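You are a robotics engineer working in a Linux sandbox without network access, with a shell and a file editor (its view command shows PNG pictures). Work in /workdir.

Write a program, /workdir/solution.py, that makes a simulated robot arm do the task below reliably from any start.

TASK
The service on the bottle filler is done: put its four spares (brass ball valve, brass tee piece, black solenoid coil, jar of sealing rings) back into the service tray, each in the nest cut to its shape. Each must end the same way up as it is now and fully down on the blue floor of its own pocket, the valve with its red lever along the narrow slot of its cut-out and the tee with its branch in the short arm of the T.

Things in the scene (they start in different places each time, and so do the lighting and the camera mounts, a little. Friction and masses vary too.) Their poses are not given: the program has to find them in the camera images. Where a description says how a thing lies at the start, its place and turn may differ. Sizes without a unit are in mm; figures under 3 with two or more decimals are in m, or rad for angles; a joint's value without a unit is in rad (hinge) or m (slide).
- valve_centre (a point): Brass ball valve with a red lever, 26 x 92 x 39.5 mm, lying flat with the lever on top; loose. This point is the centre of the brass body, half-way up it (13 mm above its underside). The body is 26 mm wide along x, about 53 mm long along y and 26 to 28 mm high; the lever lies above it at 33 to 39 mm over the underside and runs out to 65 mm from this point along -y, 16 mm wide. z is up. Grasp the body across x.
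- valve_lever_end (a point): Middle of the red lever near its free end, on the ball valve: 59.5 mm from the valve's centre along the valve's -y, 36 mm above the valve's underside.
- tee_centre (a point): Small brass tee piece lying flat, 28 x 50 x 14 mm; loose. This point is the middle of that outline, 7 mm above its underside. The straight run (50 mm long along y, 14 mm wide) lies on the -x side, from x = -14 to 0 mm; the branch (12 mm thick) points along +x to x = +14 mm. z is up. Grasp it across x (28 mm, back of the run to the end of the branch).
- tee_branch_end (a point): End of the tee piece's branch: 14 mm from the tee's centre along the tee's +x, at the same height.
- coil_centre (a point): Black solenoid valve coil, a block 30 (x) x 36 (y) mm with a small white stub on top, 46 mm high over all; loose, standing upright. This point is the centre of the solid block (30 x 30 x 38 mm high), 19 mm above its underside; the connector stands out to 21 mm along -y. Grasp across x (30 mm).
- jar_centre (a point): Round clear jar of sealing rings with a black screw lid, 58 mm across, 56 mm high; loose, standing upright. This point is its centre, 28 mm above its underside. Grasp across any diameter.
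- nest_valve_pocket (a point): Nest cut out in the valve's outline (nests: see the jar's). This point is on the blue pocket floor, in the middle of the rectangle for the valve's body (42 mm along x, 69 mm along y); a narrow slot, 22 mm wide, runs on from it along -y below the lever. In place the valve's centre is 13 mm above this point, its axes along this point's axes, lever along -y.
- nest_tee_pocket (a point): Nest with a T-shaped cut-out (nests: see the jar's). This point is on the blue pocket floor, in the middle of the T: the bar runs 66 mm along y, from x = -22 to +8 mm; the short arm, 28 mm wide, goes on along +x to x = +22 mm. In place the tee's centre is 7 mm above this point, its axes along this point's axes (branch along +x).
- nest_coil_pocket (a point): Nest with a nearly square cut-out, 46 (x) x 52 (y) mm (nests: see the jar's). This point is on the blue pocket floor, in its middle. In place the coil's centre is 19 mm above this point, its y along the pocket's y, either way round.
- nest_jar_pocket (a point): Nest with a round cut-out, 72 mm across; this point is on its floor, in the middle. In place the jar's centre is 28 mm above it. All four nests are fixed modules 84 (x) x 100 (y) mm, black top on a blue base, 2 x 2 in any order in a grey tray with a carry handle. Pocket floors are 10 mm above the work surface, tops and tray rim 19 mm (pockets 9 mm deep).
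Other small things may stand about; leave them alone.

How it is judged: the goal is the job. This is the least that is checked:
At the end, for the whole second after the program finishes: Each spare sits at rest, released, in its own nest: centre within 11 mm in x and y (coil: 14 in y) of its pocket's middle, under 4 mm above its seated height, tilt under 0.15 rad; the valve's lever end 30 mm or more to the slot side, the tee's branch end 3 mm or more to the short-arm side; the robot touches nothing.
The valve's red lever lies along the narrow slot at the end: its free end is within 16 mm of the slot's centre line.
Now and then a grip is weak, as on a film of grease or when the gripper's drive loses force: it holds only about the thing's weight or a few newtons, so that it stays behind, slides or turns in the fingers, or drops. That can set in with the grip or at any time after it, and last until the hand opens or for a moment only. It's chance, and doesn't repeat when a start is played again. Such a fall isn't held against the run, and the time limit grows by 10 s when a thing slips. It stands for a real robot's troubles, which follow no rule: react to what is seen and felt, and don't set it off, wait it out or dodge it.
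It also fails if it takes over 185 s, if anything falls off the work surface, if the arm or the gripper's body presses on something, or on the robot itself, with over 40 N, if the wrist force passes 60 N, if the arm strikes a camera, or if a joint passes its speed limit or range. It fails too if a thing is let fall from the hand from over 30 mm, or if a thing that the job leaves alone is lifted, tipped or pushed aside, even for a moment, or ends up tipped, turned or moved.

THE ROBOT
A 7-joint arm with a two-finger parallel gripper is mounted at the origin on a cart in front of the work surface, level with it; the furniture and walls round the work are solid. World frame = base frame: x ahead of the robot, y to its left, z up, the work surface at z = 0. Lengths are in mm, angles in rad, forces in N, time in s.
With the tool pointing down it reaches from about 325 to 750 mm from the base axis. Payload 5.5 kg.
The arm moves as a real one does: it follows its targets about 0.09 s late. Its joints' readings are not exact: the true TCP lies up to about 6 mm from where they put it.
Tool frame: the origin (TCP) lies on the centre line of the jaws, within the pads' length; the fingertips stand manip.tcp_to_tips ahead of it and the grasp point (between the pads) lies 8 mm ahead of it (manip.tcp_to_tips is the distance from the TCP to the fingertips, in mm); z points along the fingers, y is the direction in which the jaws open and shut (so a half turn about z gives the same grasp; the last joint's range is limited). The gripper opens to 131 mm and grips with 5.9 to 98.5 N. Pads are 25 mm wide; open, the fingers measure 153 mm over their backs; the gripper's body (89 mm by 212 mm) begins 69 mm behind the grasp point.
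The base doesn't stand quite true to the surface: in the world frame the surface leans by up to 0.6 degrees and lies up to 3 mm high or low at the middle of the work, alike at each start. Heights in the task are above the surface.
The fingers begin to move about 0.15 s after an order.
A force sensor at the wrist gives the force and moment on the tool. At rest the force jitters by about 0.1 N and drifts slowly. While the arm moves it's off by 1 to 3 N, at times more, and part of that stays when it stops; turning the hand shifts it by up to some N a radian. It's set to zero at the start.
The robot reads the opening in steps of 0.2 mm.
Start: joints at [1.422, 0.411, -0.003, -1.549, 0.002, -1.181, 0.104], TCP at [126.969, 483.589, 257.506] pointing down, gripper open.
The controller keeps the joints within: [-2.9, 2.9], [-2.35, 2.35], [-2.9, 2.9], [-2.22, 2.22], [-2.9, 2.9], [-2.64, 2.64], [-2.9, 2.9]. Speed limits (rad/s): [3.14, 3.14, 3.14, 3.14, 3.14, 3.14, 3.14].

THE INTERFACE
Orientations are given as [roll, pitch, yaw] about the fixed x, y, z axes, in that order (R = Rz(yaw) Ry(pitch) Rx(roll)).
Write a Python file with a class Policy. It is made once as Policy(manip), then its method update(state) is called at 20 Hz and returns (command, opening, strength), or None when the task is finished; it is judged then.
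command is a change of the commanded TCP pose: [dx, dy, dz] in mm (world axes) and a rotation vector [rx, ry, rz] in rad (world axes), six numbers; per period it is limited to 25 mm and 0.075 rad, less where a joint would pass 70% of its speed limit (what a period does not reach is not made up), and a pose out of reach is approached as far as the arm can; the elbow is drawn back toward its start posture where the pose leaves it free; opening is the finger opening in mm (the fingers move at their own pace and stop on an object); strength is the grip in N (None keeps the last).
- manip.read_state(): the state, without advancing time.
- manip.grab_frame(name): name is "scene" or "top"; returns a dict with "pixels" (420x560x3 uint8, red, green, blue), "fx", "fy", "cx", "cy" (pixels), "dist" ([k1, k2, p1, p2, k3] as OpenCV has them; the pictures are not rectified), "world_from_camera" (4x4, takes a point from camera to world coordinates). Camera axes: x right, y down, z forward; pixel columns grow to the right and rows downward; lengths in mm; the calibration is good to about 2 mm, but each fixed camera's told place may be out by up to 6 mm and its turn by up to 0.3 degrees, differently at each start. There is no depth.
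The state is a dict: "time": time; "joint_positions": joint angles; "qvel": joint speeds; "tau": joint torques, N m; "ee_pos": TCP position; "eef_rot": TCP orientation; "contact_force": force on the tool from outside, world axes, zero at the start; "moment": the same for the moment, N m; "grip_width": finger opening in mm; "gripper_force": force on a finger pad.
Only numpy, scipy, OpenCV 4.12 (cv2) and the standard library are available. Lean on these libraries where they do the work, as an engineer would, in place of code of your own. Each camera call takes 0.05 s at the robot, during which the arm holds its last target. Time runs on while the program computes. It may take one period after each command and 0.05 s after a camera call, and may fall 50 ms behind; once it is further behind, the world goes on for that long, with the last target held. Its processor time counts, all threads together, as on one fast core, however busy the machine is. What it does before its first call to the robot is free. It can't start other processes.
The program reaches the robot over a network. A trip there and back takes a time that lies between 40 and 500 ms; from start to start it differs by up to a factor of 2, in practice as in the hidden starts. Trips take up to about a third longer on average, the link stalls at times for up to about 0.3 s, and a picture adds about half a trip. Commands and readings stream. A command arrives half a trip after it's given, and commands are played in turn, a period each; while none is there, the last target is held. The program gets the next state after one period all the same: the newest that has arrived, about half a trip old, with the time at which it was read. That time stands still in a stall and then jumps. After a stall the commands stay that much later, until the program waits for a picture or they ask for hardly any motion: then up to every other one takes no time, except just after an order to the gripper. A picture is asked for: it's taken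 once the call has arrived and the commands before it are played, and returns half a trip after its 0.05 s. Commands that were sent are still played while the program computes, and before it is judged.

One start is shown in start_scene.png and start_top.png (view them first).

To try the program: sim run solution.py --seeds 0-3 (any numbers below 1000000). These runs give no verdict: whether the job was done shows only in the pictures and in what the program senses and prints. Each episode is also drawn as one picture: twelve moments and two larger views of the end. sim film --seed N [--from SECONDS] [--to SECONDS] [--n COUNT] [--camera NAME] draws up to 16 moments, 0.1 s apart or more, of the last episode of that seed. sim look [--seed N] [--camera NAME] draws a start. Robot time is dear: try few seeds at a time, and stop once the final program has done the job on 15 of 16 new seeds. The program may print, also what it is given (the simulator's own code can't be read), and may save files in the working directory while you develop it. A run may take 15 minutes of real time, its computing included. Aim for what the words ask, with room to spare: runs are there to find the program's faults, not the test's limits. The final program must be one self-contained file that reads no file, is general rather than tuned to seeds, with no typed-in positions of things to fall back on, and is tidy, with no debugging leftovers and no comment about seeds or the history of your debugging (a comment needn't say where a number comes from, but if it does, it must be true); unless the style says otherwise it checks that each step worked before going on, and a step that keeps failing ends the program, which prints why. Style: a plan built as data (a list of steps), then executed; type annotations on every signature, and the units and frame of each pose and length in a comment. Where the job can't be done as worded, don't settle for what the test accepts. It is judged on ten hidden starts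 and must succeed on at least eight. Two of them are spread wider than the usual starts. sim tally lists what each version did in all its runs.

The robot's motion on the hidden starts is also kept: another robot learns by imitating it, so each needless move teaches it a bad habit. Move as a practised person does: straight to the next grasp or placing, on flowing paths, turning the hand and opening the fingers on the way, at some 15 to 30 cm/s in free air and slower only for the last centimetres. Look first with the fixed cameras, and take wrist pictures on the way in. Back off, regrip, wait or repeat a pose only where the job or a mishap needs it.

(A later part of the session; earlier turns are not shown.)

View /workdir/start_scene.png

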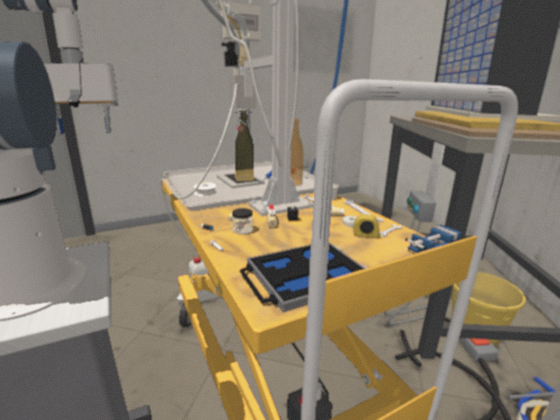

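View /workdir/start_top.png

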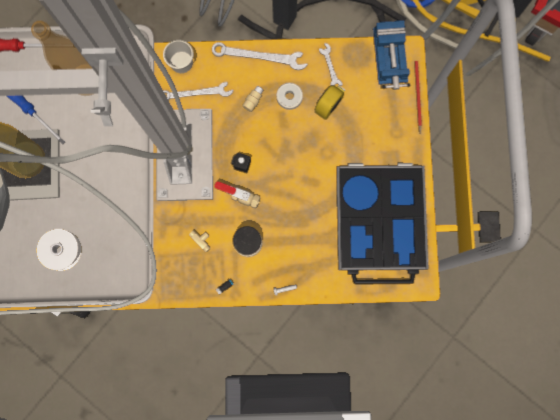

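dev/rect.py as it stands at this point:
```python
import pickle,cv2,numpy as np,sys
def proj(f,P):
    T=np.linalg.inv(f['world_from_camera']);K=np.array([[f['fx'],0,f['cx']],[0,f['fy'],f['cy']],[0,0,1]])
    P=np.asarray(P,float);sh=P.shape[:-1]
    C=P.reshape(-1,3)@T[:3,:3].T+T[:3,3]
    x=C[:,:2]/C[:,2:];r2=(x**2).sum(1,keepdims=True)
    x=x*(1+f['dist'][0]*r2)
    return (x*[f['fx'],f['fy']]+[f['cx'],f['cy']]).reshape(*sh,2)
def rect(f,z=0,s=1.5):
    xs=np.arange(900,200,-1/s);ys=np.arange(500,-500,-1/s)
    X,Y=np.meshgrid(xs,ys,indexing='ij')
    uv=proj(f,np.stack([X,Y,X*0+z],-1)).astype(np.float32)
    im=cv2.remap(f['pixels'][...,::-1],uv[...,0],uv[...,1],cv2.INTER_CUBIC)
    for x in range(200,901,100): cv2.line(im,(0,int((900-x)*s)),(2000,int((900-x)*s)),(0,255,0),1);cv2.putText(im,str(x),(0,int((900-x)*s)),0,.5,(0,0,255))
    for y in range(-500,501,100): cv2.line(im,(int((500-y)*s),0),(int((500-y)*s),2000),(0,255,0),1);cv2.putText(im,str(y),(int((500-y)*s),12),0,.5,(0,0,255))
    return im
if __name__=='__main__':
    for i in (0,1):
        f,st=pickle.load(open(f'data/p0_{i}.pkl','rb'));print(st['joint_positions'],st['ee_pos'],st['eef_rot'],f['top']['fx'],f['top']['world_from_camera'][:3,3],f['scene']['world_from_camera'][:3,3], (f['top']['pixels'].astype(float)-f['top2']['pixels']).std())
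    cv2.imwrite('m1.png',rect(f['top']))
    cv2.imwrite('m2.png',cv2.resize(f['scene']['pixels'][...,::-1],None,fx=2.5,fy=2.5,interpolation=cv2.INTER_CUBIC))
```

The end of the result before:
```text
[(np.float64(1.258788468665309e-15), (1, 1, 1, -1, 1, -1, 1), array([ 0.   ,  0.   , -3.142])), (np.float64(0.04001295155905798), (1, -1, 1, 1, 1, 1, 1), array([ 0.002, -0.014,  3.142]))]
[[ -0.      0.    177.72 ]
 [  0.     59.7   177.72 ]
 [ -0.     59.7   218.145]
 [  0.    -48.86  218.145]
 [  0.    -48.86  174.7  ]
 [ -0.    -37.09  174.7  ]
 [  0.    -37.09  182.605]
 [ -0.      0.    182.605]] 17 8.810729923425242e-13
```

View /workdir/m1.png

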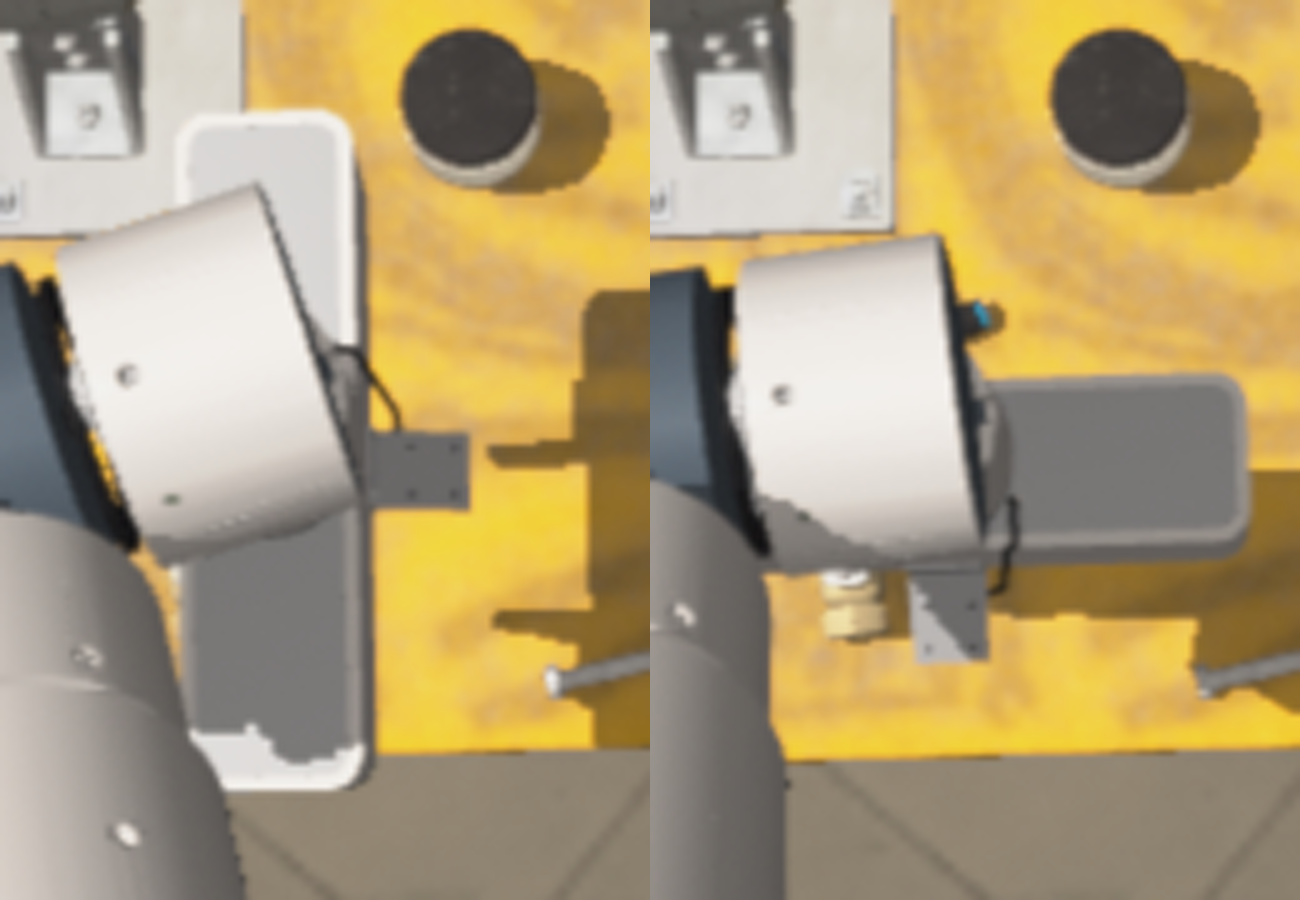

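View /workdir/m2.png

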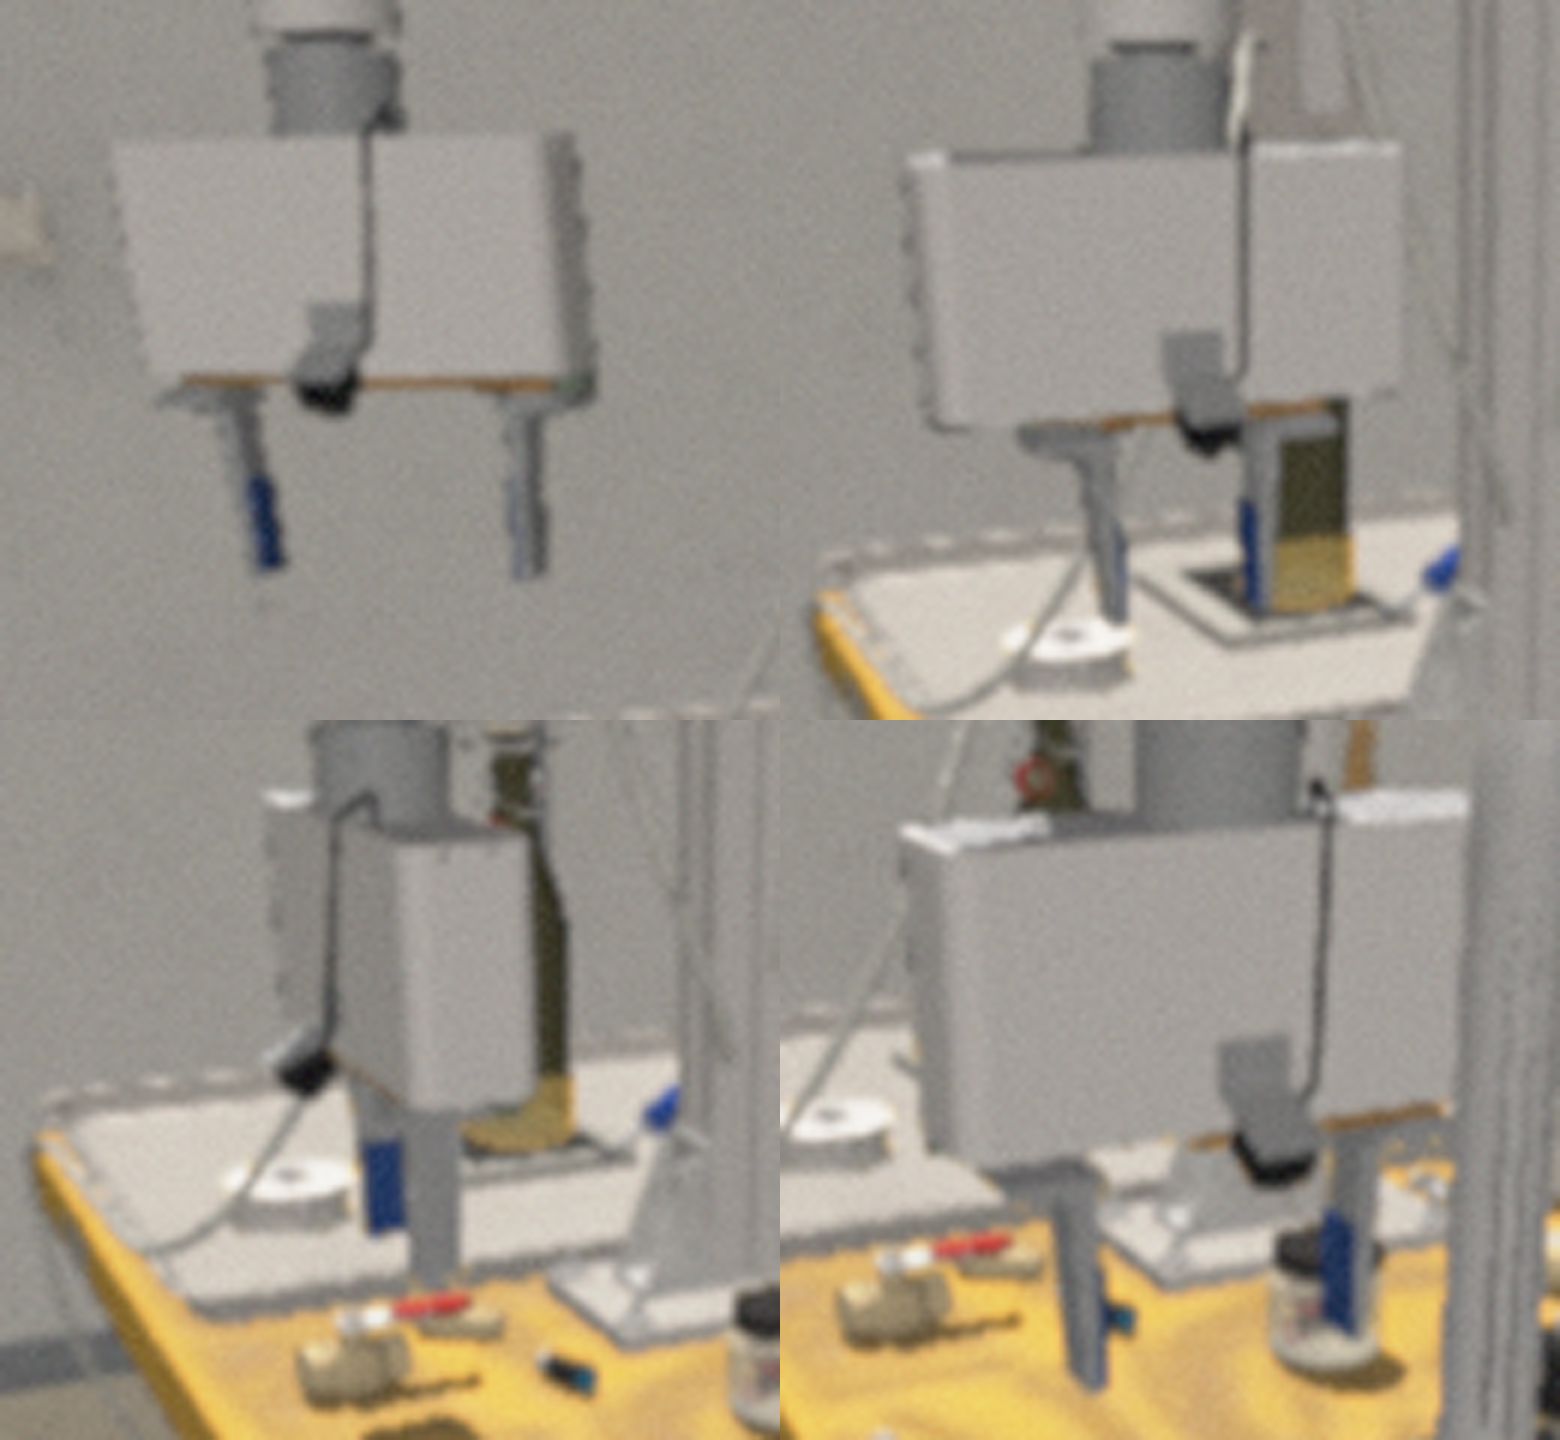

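```bash
cd /workdir; mkdir -p looks; for s in $(seq 8 47); do p=$(sim look --seed $s --camera top | awk '{print $2}'); cp $p looks/s$s.png; done; for s in 0 1 2 3 4 5 6 7; do cp pics/look_$((s+1)).png looks/s$s.png; done; python3 -c "
import cv2,numpy as np
im=[cv2.imread(f'looks/s{i}.png')[80:320,140:460] for i in range(8,48)]
cv2.imwrite('m1.png',np.vstack([np.hstack(im[i:i+5]) for i in range(0,20,5)]))
cv2.imwrite('m2.png',np.vstack([np.hstack(im[i:i+5]) for i in range(20,40,5)]))
"; sim tally
```

View /workdir/m1.png

View /workdir/m2.png

```text
version 1, dev/probe0.py: 2 runs, on seeds 0-1; peak wrist force 0 N, highest fall 0 mm, largest shift of a thing to be left alone 0 mm
version 2, dev/probe1.py: 1 runs, on seeds 2; peak wrist force 2 N, highest fall 0 mm, largest shift of a thing to be left alone 0 mm
The program as it stands hasn't run.
```

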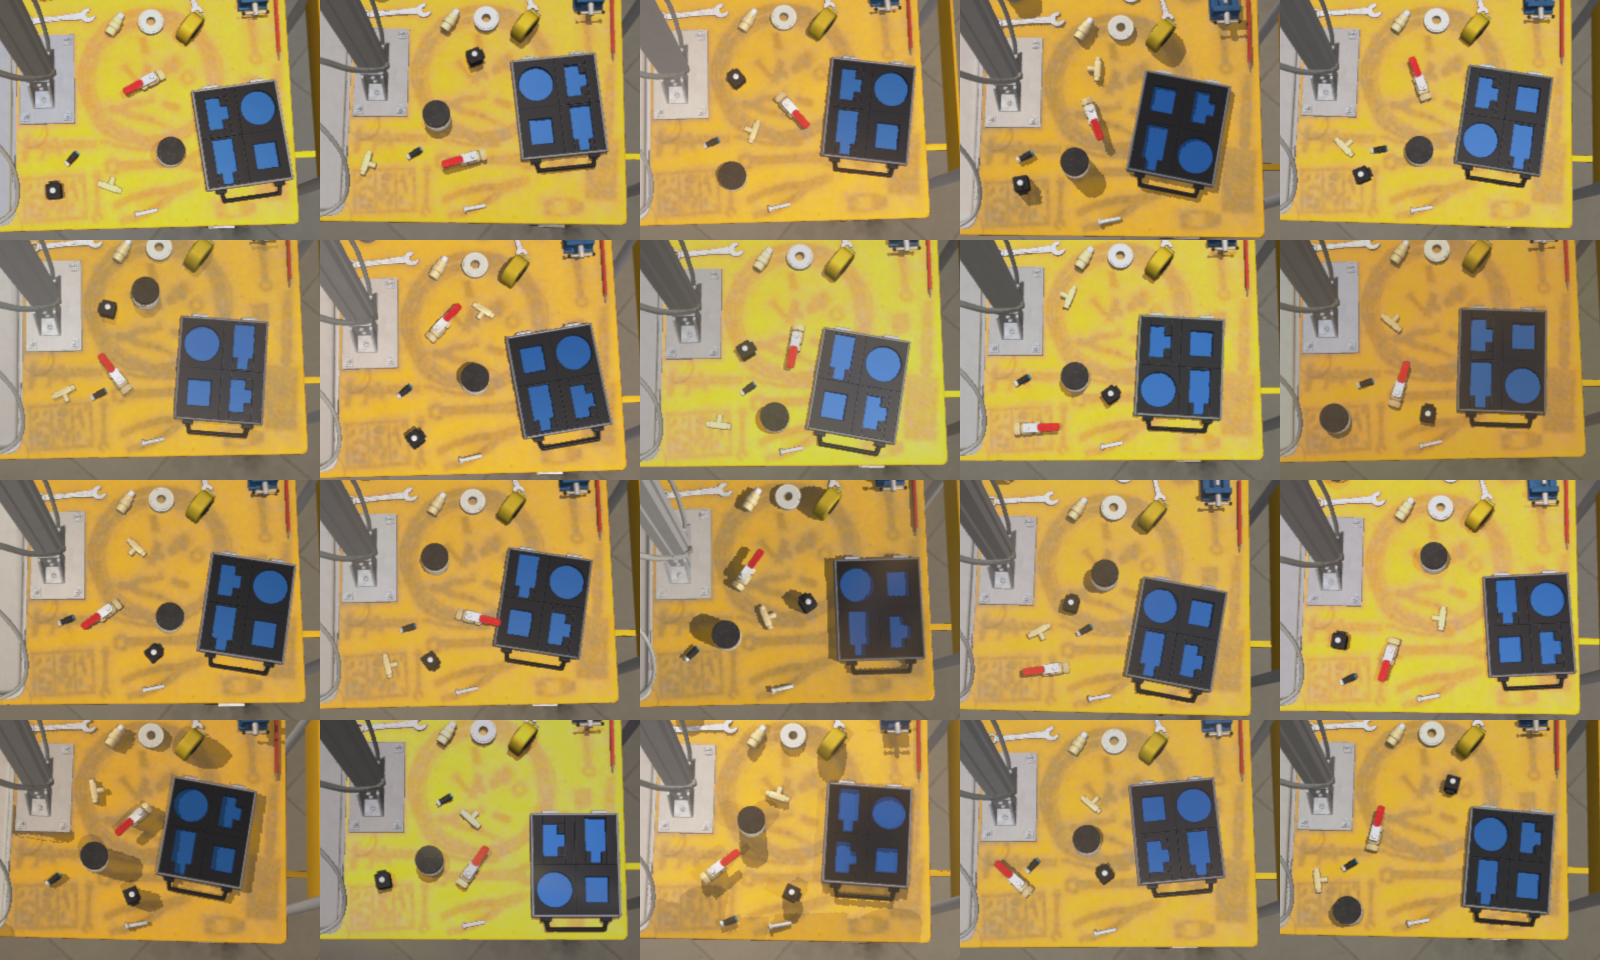

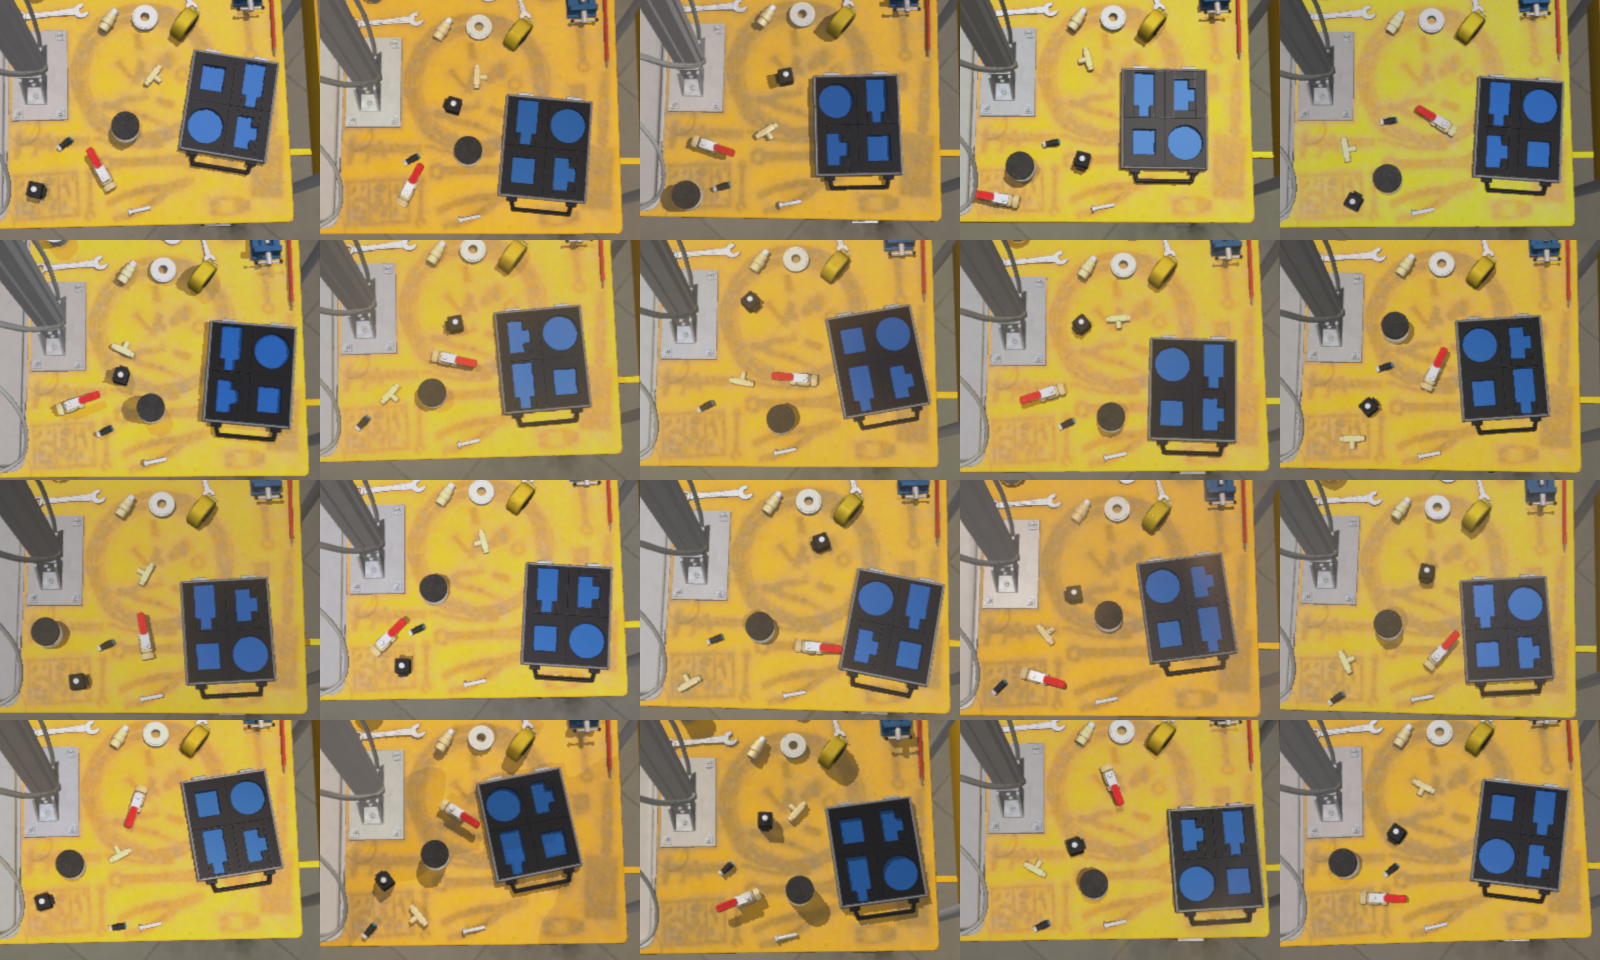

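```bash
cd /workdir; python3 -c "
import cv2,numpy as np
L=[(20,(290-140+0,0)),]
def c(s,x,y,r=28): 
    i=s-8; a=cv2.imread(f'looks/s{s}.png'); X=x%320+140;Y=y%240+80
    return cv2.resize(a[Y-r:Y+r,X-r:X+r],(320,320),interpolation=cv2.INTER_CUBIC)
rows=[[c(8,54,189),c(9,474,57),c(11,1021,184),c(20,807,602),c(15,746,350)],
[c(41,1073,593),c(44,384,880),c(45,765,820),c(33,121,375),c(25,791,892)],
[c(8,110,186),c(20,767,616),c(23,95,790),c(45,796,812),c(41,1046,634)],
[c(8,143,83),c(20,750,570),c(23,132,820),c(44,460,815),c(41,1044,680)],
[c(20,726,634),c(23,94,856),c(15,774,416),c(33,150,408),c(20,690,654)]]
cv2.imwrite('m1.png',np.vstack([np.hstack(r) for r in rows]))
"
```

View /workdir/m1.png

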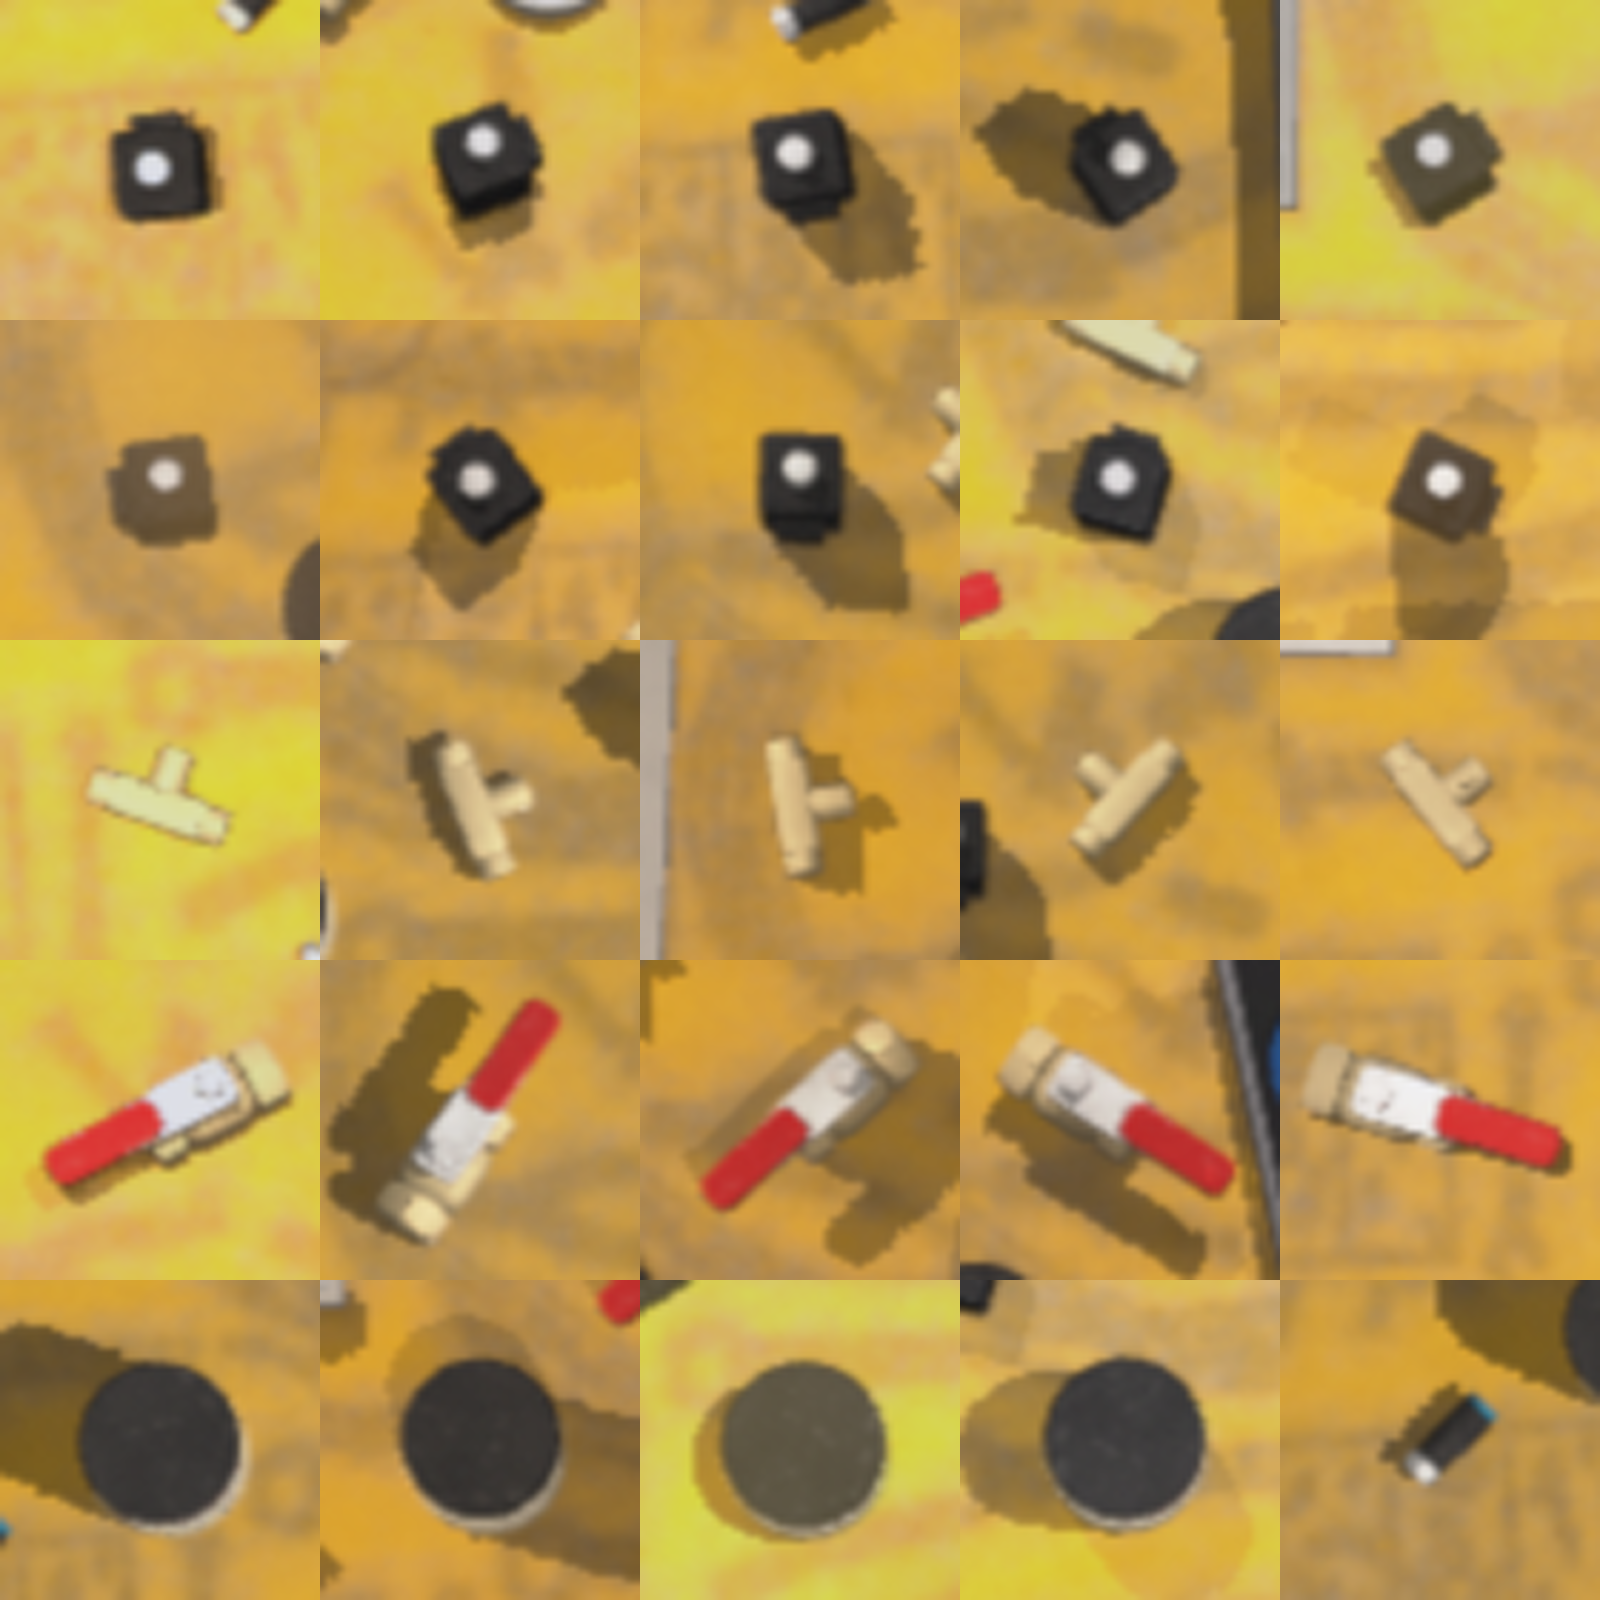

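```bash
cd /workdir; cat > dev/kin2.py <<'E'
import pickle,numpy as np,cv2,sys
sys.path.insert(0,'dev')
from rect import proj
from scipy.spatial.transform import Rotation as R
np.set_printoptions(precision=3,suppress=True,linewidth=200)
fr,log=pickle.load(open('data/p1_0.pkl','rb'))
AX=np.array([[0,0,1],[0,1,0],[0,0,1],[0,-1,0],[0,0,1],[0,-1,0],[0,0,1.]])
L=np.array([[0,0,355.44],[0,119.4,0],[0,0,436.29],[0,-97.72,0],[0,0,349.4],[0,-74.18,0],[0,0,365.21]])
def fk(q):
    M=np.eye(3);p=np.zeros(3);O=[];Ms=[]
    for i in range(7):
        O.append(p);M=M@R.from_rotvec(AX[i]*q[i]).as_matrix();Ms.append(M);p=p+M@L[i]
    O.append(p);return np.array(O),Ms
def jac(q):
    O,Ms=fk(q);A=np.array([Ms[i]@AX[i] for i in range(7)])
    return np.vstack([np.cross(A,O[7]-O[:7]).T/1000,A.T])
if __name__=='__main__':
  q0=np.array([1.422, 0.411, -0.003, -1.549, 0.002, -1.181, 0.104])
  print(fk(log[0][0]['joint_positions'])[0][-1],log[0][0]['ee_pos'])
  for i in range(20,len(log)-4,4):
    a,b=log[i][0],log[i+4][0];q=(a['joint_positions']+b['joint_positions'])/2;dq=b['joint_positions']-a['joint_positions']
    n=np.linalg.svd(jac(q))[2][-1];n*=np.sign(n[2])
    print(round(a['time'],2),q,'null',round(n@dq,4),'|dq|',round(np.linalg.norm(dq),3),'pull',round(n@(q0-q),3),n)
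  ims=[]
  for k in (2,4,5):
    row=[]
    for cam in('top','scene'):
        f=fr[k][0][cam];O,Ms=fk(fr[k][1]['joint_positions']);im=cv2.resize(f['pixels'][...,::-1],None,fx=1.5,fy=1.5,interpolation=cv2.INTER_CUBIC)
        P=lambda X:np.round((proj(f,X)+.5)*1.5-.5).astype(np.int32)
        cv2.polylines(im,[P(O[2:])],False,(0,0,255),1)
        t=np.linspace(0,2*np.pi,30)
        def ring(o,M,ax,r,d):
            c=np.stack([np.cos(t)*r,t*0+d,np.sin(t)*r] if ax=='y' else [np.cos(t)*r,np.sin(t)*r,t*0+d],1);cv2.polylines(im,[P(o+c@M.T)],False,(0,255,0),1)
        ring(O[6],Ms[5],'y',45,-25);ring(O[6],Ms[5],'y',45,135);ring(O[5],Ms[4],'z',52,-80);ring(O[5],Ms[4],'z',55,-200);ring(O[4],Ms[3],'y',70,-70);ring(O[4],Ms[3],'y',70,170)
        for x in(656,701):
          for y in(177,222): cv2.polylines(im,[P([[x,y,0],[x,y,600]])],False,(255,0,0),1)
        row.append(im)
    ims.append(np.hstack(row))
  cv2.imwrite('m1.png',np.vstack(ims))
E
python3 dev/kin2.py
```

View /workdir/m1.png

```text
[125.4   480.581 255.119] [125.4   480.581 255.119]
1.95 [ 1.398  0.387 -0.034 -1.6    0.012 -1.148  0.082] null 0.0002 |dq| 0.065 pull -0.001 [-0.498 -0.225  0.694 -0.25  -0.296  0.034  0.262]
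2.15 [ 1.361  0.37  -0.065 -1.639  0.024 -1.126  0.054] null 0.0017 |dq| 0.085 pull -0.002 [-0.504 -0.23   0.692 -0.245 -0.293  0.033  0.26 ]
2.35 [ 1.312  0.354 -0.099 -1.679  0.037 -1.103  0.017] null 0.0029 |dq| 0.088 pull -0.005 [-0.508 -0.235  0.689 -0.241 -0.291  0.033  0.26 ]
2.55 [ 1.253  0.343 -0.131 -1.713  0.049 -1.081 -0.027] null 0.0045 |dq| 0.094 pull -0.008 [-0.51  -0.24   0.686 -0.237 -0.293  0.033  0.261]
2.75 [ 1.191  0.339 -0.159 -1.736  0.059 -1.064 -0.072] null 0.0059 |dq| 0.081 pull -0.013 [-0.51  -0.245  0.682 -0.234 -0.298  0.033  0.264]
2.93 [ 1.13   0.338 -0.179 -1.749  0.068 -1.051 -0.114] null 0.0093 |dq| 0.078 pull -0.019 [-0.507 -0.248  0.679 -0.232 -0.304  0.034  0.268]
3.15 [ 1.075  0.34  -0.184 -1.757  0.071 -1.043 -0.144] null 0.0236 |dq| 0.052 pull -0.035 [-0.506 -0.249  0.677 -0.232 -0.307  0.035  0.271]
4.47 [ 1.052  0.342 -0.181 -1.76   0.07  -1.039 -0.153] null 0.0001 |dq| 0.0 pull -0.046 [-0.506 -0.249  0.677 -0.232 -0.308  0.035  0.273]
4.67 [ 1.051  0.342 -0.181 -1.761  0.07  -1.039 -0.153] null 0.0017 |dq| 0.002 pull -0.047 [-0.506 -0.249  0.677 -0.232 -0.308  0.035  0.272]
4.88 [ 1.039  0.342 -0.178 -1.766  0.069 -1.034 -0.175] null 0.0059 |dq| 0.051 pull -0.051 [-0.506 -0.248  0.676 -0.233 -0.308  0.035  0.273]
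5.07 [ 1.     0.342 -0.174 -1.779  0.069 -1.019 -0.246] null 0.0074 |dq| 0.118 pull -0.058 [-0.507 -0.247  0.675 -0.233 -0.309  0.035  0.275]
5.26 [ 0.929  0.345 -0.169 -1.799  0.069 -0.993 -0.378] null 0.008 |dq| 0.189 pull -0.064 [-0.506 -0.245  0.671 -0.234 -0.314  0.037  0.281]
5.47 [ 0.832  0.357 -0.16  -1.816  0.069 -0.961 -0.551] null 0.006 |dq| 0.217 pull -0.063 [-0.501 -0.243  0.665 -0.236 -0.325  0.04   0.292]
5.67 [ 0.723  0.38  -0.146 -1.825  0.069 -0.93  -0.74 ] null 0.0041 |dq| 0.227 pull -0.052 [-0.491 -0.24   0.657 -0.239 -0.341  0.044  0.307]
5.88 [ 0.612  0.409 -0.126 -1.827  0.068 -0.903 -0.923] null 0.0033 |dq| 0.21 pull -0.034 [-0.479 -0.236  0.648 -0.242 -0.359  0.05   0.324]
6.08 [ 0.514  0.438 -0.105 -1.82   0.065 -0.883 -1.078] null 0.0021 |dq| 0.167 pull -0.012 [-0.468 -0.231  0.64  -0.246 -0.376  0.054  0.338]
6.27 [ 0.438  0.463 -0.087 -1.808  0.058 -0.871 -1.194] null 0.0011 |dq| 0.119 pull 0.007 [-0.458 -0.226  0.633 -0.249 -0.389  0.057  0.349]
6.47 [ 0.395  0.48  -0.075 -1.796  0.054 -0.865 -1.262] null -0.0036 |dq| 0.05 pull 0.022 [-0.452 -0.222  0.629 -0.25  -0.398  0.059  0.355]
7.81 [ 0.384  0.487 -0.071 -1.79   0.052 -0.864 -1.281] null -0.0003 |dq| 0.001 pull 0.029 [-0.449 -0.221  0.628 -0.251 -0.402  0.06   0.357]
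8.0 [ 0.386  0.488 -0.071 -1.789  0.052 -0.863 -1.273] null 0.0038 |dq| 0.017 pull 0.029 [-0.448 -0.221  0.627 -0.251 -0.403  0.06   0.358]
8.21 [ 0.394  0.494 -0.08  -1.787  0.057 -0.859 -1.229] null 0.0018 |dq| 0.078 pull 0.035 [-0.444 -0.223  0.624 -0.251 -0.408  0.062  0.361]
8.41 [ 0.412  0.509 -0.105 -1.781  0.074 -0.851 -1.128] null 0.0042 |dq| 0.138 pull 0.053 [-0.433 -0.227  0.617 -0.249 -0.422  0.067  0.369]
8.61 [ 0.437  0.531 -0.14  -1.773  0.101 -0.84  -0.979] null 0.0081 |dq| 0.183 pull 0.075 [-0.417 -0.233  0.605 -0.247 -0.441  0.075  0.381]
8.81 [ 0.467  0.558 -0.182 -1.764  0.135 -0.827 -0.796] null 0.0131 |dq| 0.207 pull 0.096 [-0.396 -0.239  0.592 -0.244 -0.463  0.086  0.394]
9.01 [ 0.496  0.588 -0.224 -1.753  0.174 -0.814 -0.599] null 0.0184 |dq| 0.214 pull 0.108 [-0.374 -0.246  0.577 -0.24  -0.484  0.098  0.406]
9.21 [ 0.522  0.618 -0.263 -1.743  0.212 -0.803 -0.406] null 0.0223 |dq| 0.196 pull 0.11 [-0.354 -0.252  0.564 -0.235 -0.502  0.111  0.417]
9.4 [ 0.542  0.645 -0.295 -1.734  0.246 -0.794 -0.227] null 0.0274 |dq| 0.179 pull 0.102 [-0.337 -0.257  0.553 -0.232 -0.516  0.122  0.425]
9.6 [ 0.556  0.666 -0.317 -1.728  0.273 -0.787 -0.072] null 0.0317 |dq| 0.143 pull 0.083 [-0.324 -0.26   0.544 -0.229 -0.526  0.131  0.43 ]
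9.81 [ 0.552  0.67  -0.313 -1.733  0.273 -0.776  0.056] null 0.0884 |dq| 0.125 pull 0.023 [-0.322 -0.258  0.541 -0.229 -0.529  0.132  0.433]
11.14 [ 0.543  0.665 -0.301 -1.74   0.262 -0.77   0.115] null 0.0002 |dq| 0.001 pull -0.025 [-0.326 -0.255  0.541 -0.23  -0.528  0.129  0.434]
11.34 [ 0.543  0.665 -0.301 -1.741  0.261 -0.77   0.116] null 0.0038 |dq| 0.004 pull -0.027 [-0.326 -0.255  0.541 -0.23  -0.527  0.129  0.434]
11.53 [ 0.534  0.664 -0.297 -1.737  0.258 -0.771  0.143] null 0.0307 |dq| 0.053 pull -0.045 [-0.327 -0.254  0.542 -0.231 -0.527  0.128  0.433]
11.74 [ 0.513  0.673 -0.294 -1.713  0.255 -0.783  0.218] null 0.0346 |dq| 0.114 pull -0.075 [-0.325 -0.254  0.545 -0.232 -0.528  0.128  0.429]
11.94 [ 0.484  0.7   -0.298 -1.662  0.261 -0.809  0.339] null 0.0331 |dq| 0.166 pull -0.098 [-0.317 -0.256  0.548 -0.233 -0.533  0.131  0.422]
12.14 [ 0.449  0.738 -0.309 -1.593  0.273 -0.845  0.497] null 0.0344 |dq| 0.203 pull -0.114 [-0.304 -0.259  0.553 -0.233 -0.54   0.136  0.413]
12.34 [ 0.41   0.781 -0.32  -1.513  0.285 -0.887  0.678] null 0.038 |dq| 0.22 pull -0.125 [-0.289 -0.262  0.559 -0.233 -0.549  0.141  0.4  ]
12.54 [ 0.37   0.825 -0.328 -1.428  0.294 -0.932  0.871] null 0.0422 |dq| 0.227 pull -0.135 [-0.274 -0.265  0.567 -0.233 -0.557  0.143  0.386]
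12.74 [ 0.331  0.866 -0.331 -1.344  0.297 -0.976  1.063] null 0.043 |dq| 0.215 pull -0.144 [-0.26  -0.265  0.575 -0.235 -0.565  0.144  0.37 ]
12.93 [ 0.292  0.902 -0.329 -1.267  0.295 -1.017  1.243] null 0.0449 |dq| 0.2 pull -0.153 [-0.247 -0.264  0.583 -0.236 -0.572  0.143  0.355]
13.14 [ 0.258  0.927 -0.317 -1.207  0.285 -1.048  1.39 ] null 0.0502 |dq| 0.136 pull -0.173 [-0.239 -0.262  0.59  -0.239 -0.576  0.139  0.343]
13.34 [ 0.228  0.928 -0.275 -1.185  0.245 -1.06   1.489] null 0.1132 |dq| 0.125 pull -0.256 [-0.246 -0.255  0.595 -0.246 -0.573  0.129  0.338]
14.7 [ 0.211  0.921 -0.242 -1.186  0.213 -1.06   1.528] null 0.0002 |dq| 0.001 pull -0.323 [-0.254 -0.249  0.597 -0.251 -0.57   0.122  0.339]
14.9 [ 0.207  0.917 -0.235 -1.19   0.205 -1.058  1.525] null 0.0217 |dq| 0.027 pull -0.339 [-0.257 -0.248  0.597 -0.252 -0.568  0.121  0.34 ]
15.1 [ 0.187  0.904 -0.207 -1.205  0.178 -1.05   1.481] null 0.0396 |dq| 0.108 pull -0.387 [-0.266 -0.243  0.597 -0.255 -0.563  0.115  0.343]
15.3 [ 0.144  0.883 -0.161 -1.231  0.136 -1.038  1.367] null 0.0336 |dq| 0.177 pull -0.452 [-0.282 -0.235  0.598 -0.261 -0.555  0.105  0.348]
15.5 [ 0.085  0.858 -0.108 -1.263  0.087 -1.024  1.192] null 0.0269 |dq| 0.229 pull -0.514 [-0.3   -0.225  0.599 -0.267 -0.544  0.094  0.353]
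15.7 [ 0.015  0.834 -0.049 -1.295  0.034 -1.011  0.976] null 0.0195 |dq| 0.26 pull -0.57 [-0.319 -0.213  0.601 -0.272 -0.532  0.081  0.357]
15.9 [-0.061  0.812  0.011 -1.323 -0.017 -1.001  0.738] null 0.0121 |dq| 0.269 pull -0.615 [-0.336 -0.201  0.604 -0.277 -0.52   0.069  0.36 ]
16.1 [-0.135  0.796  0.066 -1.344 -0.063 -0.997  0.508] null 0.005 |dq| 0.237 pull -0.647 [-0.351 -0.188  0.607 -0.281 -0.509  0.057  0.362]
16.28 [-0.205  0.785  0.116 -1.359 -0.103 -0.995  0.287] null -0.0007 |dq| 0.245 pull -0.669 [-0.362 -0.177  0.611 -0.284 -0.5    0.047  0.362]
16.5 [-0.263  0.778  0.157 -1.367 -0.135 -0.995  0.098] null -0.0052 |dq| 0.164 pull -0.681 [-0.37  -0.168  0.613 -0.286 -0.494  0.039  0.363]
16.69 [-0.297  0.778  0.178 -1.367 -0.149 -0.999 -0.037] null -0.0285 |dq| 0.12 pull -0.67 [-0.373 -0.163  0.615 -0.287 -0.491  0.036  0.362]
18.03 [-0.307  0.78   0.183 -1.365 -0.152 -1.004 -0.095] null -0.0001 |dq| 0.0 pull -0.657 [-0.374 -0.162  0.616 -0.288 -0.49   0.035  0.361]
18.23 [-0.307  0.78   0.182 -1.365 -0.151 -1.004 -0.096] null -0.0013 |dq| 0.002 pull -0.656 [-0.374 -0.162  0.616 -0.288 -0.49   0.035  0.361]
18.43 [-0.307  0.779  0.182 -1.372 -0.151 -1.    -0.121] null -0.0134 |dq| 0.05 pull -0.65 [-0.374 -0.162  0.615 -0.287 -0.49   0.035  0.363]
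18.63 [-0.308  0.766  0.185 -1.404 -0.151 -0.986 -0.203] null -0.0183 |dq| 0.131 pull -0.642 [-0.38  -0.16   0.614 -0.286 -0.485  0.034  0.367]
18.84 [-0.311  0.744  0.193 -1.448 -0.156 -0.965 -0.307] null -0.0078 |dq| 0.102 pull -0.642 [-0.389 -0.157  0.613 -0.284 -0.478  0.032  0.371]
18.97 [-0.321  0.709  0.212 -1.517 -0.167 -0.934 -0.474] null -0.0238 |dq| 0.276 pull -0.648 [-0.403 -0.151  0.613 -0.281 -0.465  0.027  0.378]
19.24 [-0.333  0.674  0.233 -1.586 -0.179 -0.901 -0.647] null -0.0113 |dq| 0.113 pull -0.649 [-0.417 -0.146  0.613 -0.278 -0.453  0.023  0.382]
19.44 [-0.342  0.646  0.25  -1.643 -0.188 -0.876 -0.794] null -0.0237 |dq| 0.214 pull -0.647 [-0.428 -0.141  0.614 -0.275 -0.441  0.02   0.385]
19.63 [-0.353  0.607  0.272 -1.719 -0.198 -0.843 -0.995] null -0.0335 |dq| 0.23 pull -0.639 [-0.443 -0.136  0.617 -0.272 -0.425  0.017  0.388]
19.84 [-0.36   0.573  0.289 -1.785 -0.204 -0.814 -1.182] null -0.0336 |dq| 0.179 pull -0.623 [-0.455 -0.133  0.619 -0.269 -0.411  0.015  0.389]
20.02 [-0.363  0.547  0.297 -1.836 -0.206 -0.791 -1.341] null -0.041 |dq| 0.164 pull -0.599 [-0.463 -0.132  0.621 -0.267 -0.4    0.014  0.389]
```

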